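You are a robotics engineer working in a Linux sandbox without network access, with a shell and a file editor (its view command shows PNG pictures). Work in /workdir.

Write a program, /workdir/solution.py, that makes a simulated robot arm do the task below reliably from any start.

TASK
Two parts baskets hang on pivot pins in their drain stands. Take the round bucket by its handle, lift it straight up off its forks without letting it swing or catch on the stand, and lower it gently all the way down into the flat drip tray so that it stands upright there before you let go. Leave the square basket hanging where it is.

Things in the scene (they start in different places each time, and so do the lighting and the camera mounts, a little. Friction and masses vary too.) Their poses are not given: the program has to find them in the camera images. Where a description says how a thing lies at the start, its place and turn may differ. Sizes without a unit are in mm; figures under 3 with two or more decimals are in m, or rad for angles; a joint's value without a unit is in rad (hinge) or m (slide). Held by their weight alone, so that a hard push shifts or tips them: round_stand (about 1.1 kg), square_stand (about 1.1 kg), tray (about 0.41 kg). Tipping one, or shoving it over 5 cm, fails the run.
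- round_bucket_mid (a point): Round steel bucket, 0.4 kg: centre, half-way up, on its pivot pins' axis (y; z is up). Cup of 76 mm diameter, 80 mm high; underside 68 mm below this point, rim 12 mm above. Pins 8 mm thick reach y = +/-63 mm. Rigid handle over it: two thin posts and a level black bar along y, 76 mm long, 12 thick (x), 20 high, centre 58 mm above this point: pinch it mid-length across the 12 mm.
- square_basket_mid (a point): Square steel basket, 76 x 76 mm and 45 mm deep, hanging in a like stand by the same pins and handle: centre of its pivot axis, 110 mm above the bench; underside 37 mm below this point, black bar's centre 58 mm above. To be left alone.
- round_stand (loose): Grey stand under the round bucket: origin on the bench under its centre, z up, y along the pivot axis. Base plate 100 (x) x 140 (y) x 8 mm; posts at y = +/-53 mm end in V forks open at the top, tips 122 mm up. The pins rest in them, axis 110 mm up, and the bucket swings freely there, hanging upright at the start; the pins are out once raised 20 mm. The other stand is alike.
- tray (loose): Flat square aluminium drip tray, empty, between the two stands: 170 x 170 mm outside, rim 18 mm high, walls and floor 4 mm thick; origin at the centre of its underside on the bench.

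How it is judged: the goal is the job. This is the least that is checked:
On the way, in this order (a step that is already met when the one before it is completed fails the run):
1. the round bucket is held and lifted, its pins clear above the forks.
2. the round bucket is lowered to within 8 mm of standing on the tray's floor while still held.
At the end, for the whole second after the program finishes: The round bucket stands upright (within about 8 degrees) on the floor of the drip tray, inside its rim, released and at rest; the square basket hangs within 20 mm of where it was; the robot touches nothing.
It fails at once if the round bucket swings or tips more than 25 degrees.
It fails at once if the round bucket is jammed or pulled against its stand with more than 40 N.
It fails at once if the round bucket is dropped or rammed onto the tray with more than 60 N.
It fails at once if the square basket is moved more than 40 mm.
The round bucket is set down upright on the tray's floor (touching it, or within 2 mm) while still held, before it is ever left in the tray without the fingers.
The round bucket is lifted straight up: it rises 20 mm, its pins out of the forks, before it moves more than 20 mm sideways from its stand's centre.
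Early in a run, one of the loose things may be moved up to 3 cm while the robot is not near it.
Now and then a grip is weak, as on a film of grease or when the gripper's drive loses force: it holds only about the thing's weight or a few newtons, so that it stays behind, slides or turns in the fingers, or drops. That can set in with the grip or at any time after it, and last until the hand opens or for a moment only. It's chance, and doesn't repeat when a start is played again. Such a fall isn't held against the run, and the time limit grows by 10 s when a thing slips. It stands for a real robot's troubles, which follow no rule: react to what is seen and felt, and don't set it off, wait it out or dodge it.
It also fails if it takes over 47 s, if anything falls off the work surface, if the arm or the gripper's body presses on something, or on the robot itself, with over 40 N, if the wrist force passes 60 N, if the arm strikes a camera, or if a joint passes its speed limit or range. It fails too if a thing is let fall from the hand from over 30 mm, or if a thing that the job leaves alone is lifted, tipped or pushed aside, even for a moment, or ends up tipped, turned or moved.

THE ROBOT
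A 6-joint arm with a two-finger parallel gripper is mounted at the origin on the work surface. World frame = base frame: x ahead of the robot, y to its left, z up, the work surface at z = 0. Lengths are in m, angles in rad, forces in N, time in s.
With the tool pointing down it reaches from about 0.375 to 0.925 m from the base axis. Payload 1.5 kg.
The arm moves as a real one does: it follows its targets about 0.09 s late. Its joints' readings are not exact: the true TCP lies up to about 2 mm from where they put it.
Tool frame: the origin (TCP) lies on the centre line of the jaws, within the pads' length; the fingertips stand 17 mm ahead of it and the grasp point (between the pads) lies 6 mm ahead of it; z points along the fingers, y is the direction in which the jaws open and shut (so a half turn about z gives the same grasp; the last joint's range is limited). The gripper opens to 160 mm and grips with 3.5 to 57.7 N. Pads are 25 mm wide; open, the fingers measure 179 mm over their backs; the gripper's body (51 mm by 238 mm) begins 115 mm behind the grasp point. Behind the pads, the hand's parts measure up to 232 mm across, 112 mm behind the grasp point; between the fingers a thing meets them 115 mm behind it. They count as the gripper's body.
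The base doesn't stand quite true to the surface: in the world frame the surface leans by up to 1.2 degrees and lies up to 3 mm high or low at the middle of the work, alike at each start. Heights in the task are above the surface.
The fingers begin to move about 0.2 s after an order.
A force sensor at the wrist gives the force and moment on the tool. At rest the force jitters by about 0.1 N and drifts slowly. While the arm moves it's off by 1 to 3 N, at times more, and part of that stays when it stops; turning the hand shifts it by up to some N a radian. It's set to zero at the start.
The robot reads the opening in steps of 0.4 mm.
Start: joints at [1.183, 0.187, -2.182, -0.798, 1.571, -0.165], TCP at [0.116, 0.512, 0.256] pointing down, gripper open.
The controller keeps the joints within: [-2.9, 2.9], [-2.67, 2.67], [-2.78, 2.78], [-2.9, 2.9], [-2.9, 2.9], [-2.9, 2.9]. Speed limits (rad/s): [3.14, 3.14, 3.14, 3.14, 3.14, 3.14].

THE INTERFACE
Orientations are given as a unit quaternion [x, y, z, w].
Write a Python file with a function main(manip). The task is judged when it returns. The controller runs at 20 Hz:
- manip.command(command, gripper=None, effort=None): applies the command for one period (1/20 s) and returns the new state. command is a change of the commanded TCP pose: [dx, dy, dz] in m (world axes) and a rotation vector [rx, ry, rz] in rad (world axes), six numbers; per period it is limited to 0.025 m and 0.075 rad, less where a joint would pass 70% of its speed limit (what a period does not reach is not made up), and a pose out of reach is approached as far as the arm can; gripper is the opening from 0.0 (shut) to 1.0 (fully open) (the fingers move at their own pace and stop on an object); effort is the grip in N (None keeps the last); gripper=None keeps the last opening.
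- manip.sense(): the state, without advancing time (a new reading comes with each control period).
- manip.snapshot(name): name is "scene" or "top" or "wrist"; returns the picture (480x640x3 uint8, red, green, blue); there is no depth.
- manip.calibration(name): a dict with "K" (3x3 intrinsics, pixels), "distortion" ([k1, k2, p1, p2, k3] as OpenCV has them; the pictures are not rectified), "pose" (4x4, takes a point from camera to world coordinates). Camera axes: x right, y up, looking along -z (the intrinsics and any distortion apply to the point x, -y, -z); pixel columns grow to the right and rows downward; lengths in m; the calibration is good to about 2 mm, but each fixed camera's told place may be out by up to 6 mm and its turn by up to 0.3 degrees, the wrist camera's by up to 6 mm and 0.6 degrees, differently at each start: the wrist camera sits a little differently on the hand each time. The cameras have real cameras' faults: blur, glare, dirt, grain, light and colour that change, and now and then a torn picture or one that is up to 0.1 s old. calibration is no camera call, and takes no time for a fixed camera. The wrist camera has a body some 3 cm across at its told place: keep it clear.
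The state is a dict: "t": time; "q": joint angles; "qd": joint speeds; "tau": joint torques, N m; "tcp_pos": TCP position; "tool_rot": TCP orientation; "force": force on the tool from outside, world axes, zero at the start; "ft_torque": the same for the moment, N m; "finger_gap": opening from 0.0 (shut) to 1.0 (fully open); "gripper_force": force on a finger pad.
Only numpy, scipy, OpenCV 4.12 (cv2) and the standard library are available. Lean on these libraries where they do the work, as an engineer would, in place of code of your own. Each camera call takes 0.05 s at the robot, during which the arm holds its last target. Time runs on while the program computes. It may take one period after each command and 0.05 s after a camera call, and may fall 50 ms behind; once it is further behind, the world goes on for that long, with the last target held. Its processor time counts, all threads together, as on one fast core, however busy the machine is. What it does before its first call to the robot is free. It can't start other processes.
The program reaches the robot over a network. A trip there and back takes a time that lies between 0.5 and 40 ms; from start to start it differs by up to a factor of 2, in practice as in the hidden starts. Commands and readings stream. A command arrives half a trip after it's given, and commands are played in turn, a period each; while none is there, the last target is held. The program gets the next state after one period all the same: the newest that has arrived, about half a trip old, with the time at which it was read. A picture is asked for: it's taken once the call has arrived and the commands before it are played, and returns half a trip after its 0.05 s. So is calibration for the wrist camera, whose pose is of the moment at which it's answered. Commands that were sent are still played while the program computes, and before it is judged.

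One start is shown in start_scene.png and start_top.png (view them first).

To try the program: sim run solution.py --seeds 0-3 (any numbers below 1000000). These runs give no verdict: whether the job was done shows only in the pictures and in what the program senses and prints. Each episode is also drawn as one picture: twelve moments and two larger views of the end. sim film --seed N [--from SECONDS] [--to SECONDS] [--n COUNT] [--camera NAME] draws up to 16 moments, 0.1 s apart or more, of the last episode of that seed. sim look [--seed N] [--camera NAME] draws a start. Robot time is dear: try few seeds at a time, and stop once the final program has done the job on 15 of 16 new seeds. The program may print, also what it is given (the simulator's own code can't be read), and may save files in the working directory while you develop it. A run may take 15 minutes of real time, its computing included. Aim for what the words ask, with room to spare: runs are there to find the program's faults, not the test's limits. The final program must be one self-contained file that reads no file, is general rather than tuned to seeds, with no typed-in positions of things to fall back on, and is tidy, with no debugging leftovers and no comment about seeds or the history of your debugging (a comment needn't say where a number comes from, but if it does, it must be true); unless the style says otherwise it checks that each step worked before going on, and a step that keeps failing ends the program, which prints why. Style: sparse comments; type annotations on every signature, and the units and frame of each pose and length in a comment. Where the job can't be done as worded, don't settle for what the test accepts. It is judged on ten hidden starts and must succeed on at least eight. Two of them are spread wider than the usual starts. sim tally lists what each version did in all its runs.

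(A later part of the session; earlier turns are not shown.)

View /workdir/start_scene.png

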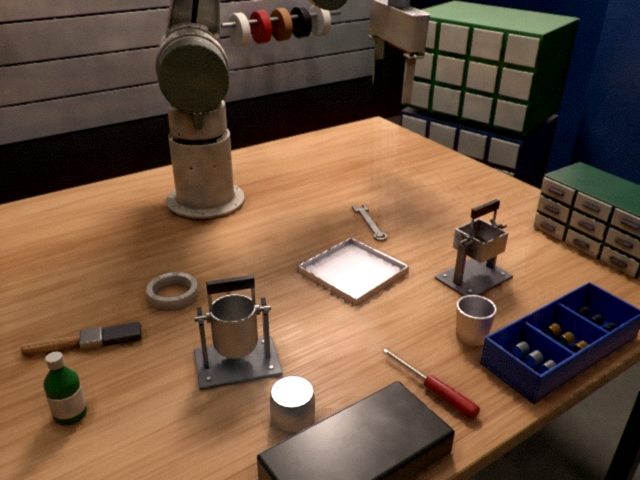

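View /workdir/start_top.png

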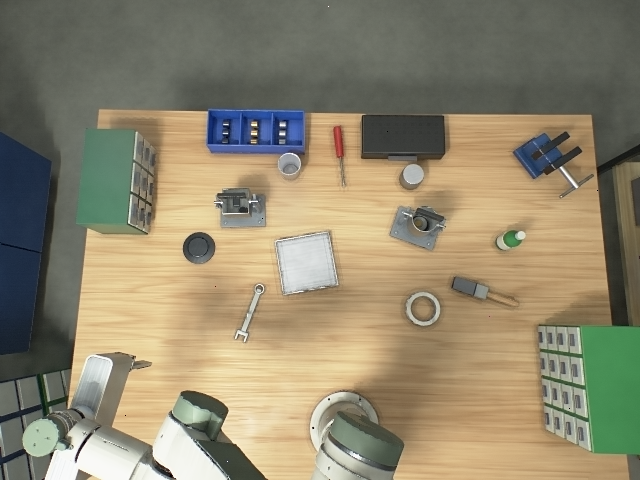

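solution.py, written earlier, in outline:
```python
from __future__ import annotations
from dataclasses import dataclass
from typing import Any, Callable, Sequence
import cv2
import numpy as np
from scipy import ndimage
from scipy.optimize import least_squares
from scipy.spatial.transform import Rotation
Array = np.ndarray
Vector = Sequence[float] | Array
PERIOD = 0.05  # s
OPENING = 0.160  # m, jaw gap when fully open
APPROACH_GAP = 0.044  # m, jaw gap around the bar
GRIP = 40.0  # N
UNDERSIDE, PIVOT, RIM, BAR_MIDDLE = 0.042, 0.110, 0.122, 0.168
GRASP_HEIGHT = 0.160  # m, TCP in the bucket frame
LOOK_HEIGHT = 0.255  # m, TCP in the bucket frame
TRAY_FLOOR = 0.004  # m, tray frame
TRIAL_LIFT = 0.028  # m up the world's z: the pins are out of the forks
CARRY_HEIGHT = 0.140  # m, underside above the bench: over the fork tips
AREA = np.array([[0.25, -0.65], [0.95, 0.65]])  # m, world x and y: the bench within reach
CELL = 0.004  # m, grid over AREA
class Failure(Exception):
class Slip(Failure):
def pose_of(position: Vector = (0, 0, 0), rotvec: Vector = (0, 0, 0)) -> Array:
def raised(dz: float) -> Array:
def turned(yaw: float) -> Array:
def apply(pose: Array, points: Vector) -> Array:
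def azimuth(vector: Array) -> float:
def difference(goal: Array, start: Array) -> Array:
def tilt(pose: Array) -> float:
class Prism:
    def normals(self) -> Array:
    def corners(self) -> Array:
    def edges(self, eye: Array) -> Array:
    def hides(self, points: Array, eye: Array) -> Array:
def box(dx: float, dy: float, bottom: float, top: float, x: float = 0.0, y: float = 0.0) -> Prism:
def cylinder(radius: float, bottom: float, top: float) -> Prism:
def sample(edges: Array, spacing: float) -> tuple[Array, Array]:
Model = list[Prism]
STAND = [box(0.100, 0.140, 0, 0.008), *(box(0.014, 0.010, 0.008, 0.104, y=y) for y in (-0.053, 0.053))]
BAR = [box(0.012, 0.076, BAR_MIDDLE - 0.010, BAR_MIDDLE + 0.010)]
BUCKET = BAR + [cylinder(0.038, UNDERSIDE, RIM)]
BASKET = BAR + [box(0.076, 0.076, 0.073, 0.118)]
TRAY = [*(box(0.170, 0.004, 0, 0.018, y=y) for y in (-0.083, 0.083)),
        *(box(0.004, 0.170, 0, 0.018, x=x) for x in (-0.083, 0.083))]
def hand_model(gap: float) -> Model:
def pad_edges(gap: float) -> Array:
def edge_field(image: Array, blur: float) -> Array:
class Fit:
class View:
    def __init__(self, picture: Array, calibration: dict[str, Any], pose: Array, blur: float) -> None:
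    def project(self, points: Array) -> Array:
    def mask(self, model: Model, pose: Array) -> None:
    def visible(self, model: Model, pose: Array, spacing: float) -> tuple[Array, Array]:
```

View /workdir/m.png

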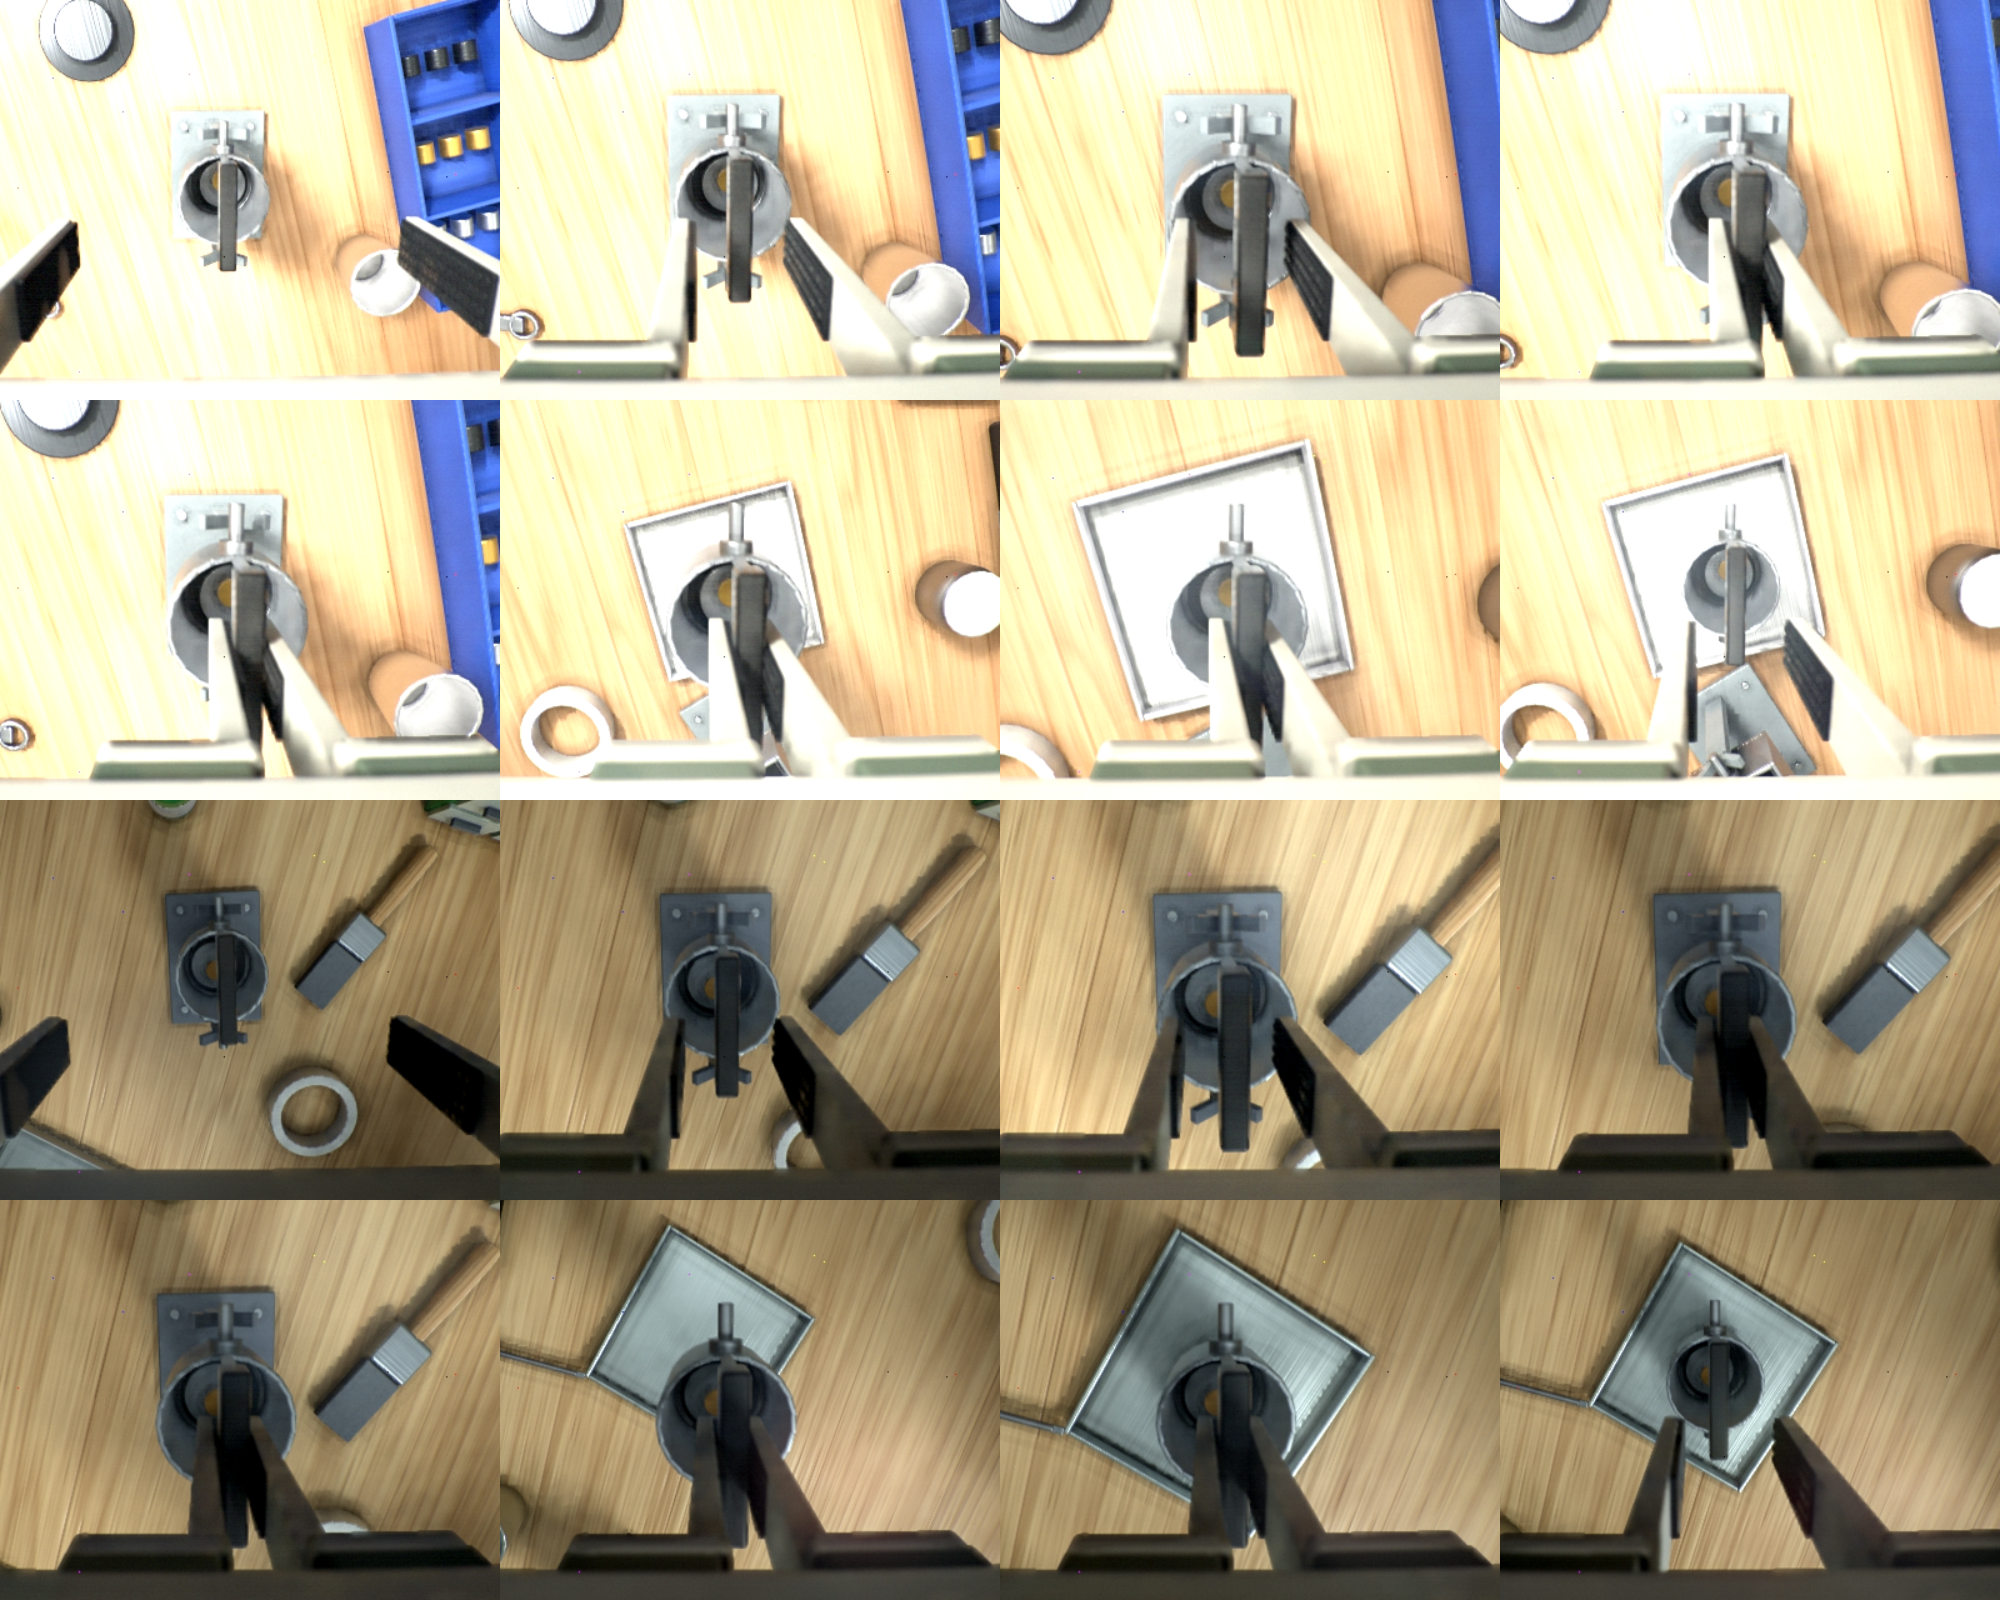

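```bash
cd /workdir; cat > ld.py <<'E'
from solution import *
import pickle,glob,sys
np.set_printoptions(precision=1,suppress=True,linewidth=170)
class Fake:
    def __init__(s,d): s.d=d; s.W=[(p,st) for n,p,st in d['pics'] if n=='wrist']; s.i=0
    def sense(s): return s.W[0][1]
    def calibration(s,n): return s.d['cal'][n]
    def snapshot(s,n): return s.W[s.i][0]
def load(f):
    m=Fake(pickle.load(open(f,'rb'))); r=Robot(m); r.calibrate_wrist(); return m,r
def at(m,r,i): m.i=i; r.state=m.W[i][1]; return r.look()
def overlay(v,model,pose,s=3,size=(600,640),z=.11):
    img=cv2.resize(v.image[:,:,::-1],None,fx=s,fy=s,interpolation=cv2.INTER_CUBIC)
    img=(255*(img/255.)**(.6 if img.mean()<110 else 1)).astype(np.uint8)
    for u in v.project(apply(pose,v.visible(model,pose,.003)[0])):
        ok=0<=u[0]<639 and 0<=u[1]<479 and v.clear[int(u[1]),int(u[0])]
        cv2.circle(img,tuple(int(round(x)) for x in (u+.5)*s-.5),1,(0,255,0) if ok else (0,0,255),-1)
    u=v.project(apply(pose,(0,0,z)))*s
    return cv2.getRectSubPix(img,size,(float(u[0]),float(u[1])))
def show(name, fit):
    print(name, round(fit.score,2), (fit.pose[:3,3]*1e3).round(1), Rotation.from_matrix(fit.pose[:3,:3]).as_euler('zyx',degrees=True).round(2), 'bar', (apply(fit.pose,(0,0,BAR_MIDDLE))*1e3).round(1))
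E
cat > t5.py <<'E'
from ld import *
tiles=[]
B=BUCKET+[cylinder(float(sys.argv[1]),RIM-.001,RIM),box(.008,.126,PIVOT,PIVOT+1e-4)]
for f,g in zip(sorted(glob.glob('data/run_213*')),[pose_of((.6418,.3215,-.006),(0,0,-.26)),pose_of((.4737,-.3724,-.005),(0,0,.29))]):
    m,r=load(f)
    for i in (1,2,3,4):
        v=at(m,r,i); fit=v.refine(STAND+B,g,PIVOT,[.004,.004,.008,.015,.015,.05]); show(i,fit)
        if i in(1,4): tiles.append(overlay(v,STAND+B,fit.pose,4 if i==1 else 3))
    b=fit.pose
    at(m,r,5); held=np.linalg.inv(r.tool())@b
    for i in range(5,11):
        v=at(m,r,i); fit=v.refine(B,r.tool()@held,BAR_MIDDLE,[.001,.002,.006,.05,.01,.01]); e=np.linalg.inv(r.tool()@held)@fit.pose
        print('inhand',round(fit.score,2),(apply(e,(0,0,BAR_MIDDLE))-(0,0,BAR_MIDDLE))*1e3,Rotation.from_matrix(e[:3,:3]).as_rotvec(degrees=True))
        if i==9: tiles.append(overlay(v,B,fit.pose))
cv2.imwrite('m.png',np.vstack([np.hstack(tiles[:3]),np.hstack(tiles[3:])]))
E
python3 t5.py .0355
```

View /workdir/m.png

```text
pads 1.0 [ 3.1 -2.4  2.2 -5.   1.2  6.3]
1 0.67 [641.5 321.3  -7.7] [-15.   -0.    0.4] bar [641.5 320.3 160.3]
2 0.63 [641.5 321.7  -7.5] [-15.1  -0.1   0.4] bar [641.3 320.5 160.5]
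3 0.61 [641.5 321.3  -5.7] [-15.   -0.    0.4] bar [641.4 320.1 162.3]
4 0.66 [641.9 321.2  -4.4] [-14.7  -0.1   0.3] bar [641.6 320.2 163.6]
inhand 0.65 [ 1.   1.1 -6.1] [-3.1 -1.1  0.1]
inhand 0.63 [0.1 0.8 0.4] [-1.1 -0.2 -0.4]
inhand 0.61 [ 1.   0.5 -2.8] [-0.3 -0.4  0.1]
inhand 0.63 [ 1.3  0.2 -4.6] [-0.8 -0.4  0.9]
inhand 0.64 [ 1.2  0.1 -4.6] [-0.8 -0.6  1. ]
inhand 0.68 [ 1.4  0.  -4.7] [-0.8 -0.5  1. ]
pads 1.0 [ 2.2  3.   1.2 -4.   0.9  2.9]
1 0.76 [ 473.8 -372.2   -5.5] [16.8 -0.8  0.2] bar [ 471.3 -372.7  162.5]
2 0.74 [ 473.9 -372.1   -5.8] [16.7 -0.9  0.2] bar [ 471.3 -372.7  162.2]
3 0.73 [ 473.4 -372.6   -4.3] [16.9 -0.8  0. ] bar [ 471.1 -372.6  163.7]
4 0.69 [ 473.3 -372.5   -2.7] [17.  -0.7  0.2] bar [ 471.3 -373.1  165.3]
inhand 0.7 [-0.2  0.  -3.2] [ 0.5 -0.3  0.1]
inhand 0.78 [-0.2  0.  -1.2] [ 0.1 -0.4 -0.4]
inhand 0.84 [-0.  -0.3  0.7] [-0.2 -0.  -0.1]
inhand 0.86 [ 0.2 -0.6  1. ] [-0.1  0.1 -0.1]
inhand 0.87 [ 0.  -0.8  1.4] [0.1 0.1 0. ]
inhand 0.84 [-0.  -0.7  1.4] [0.3 0.5 0.1]
```

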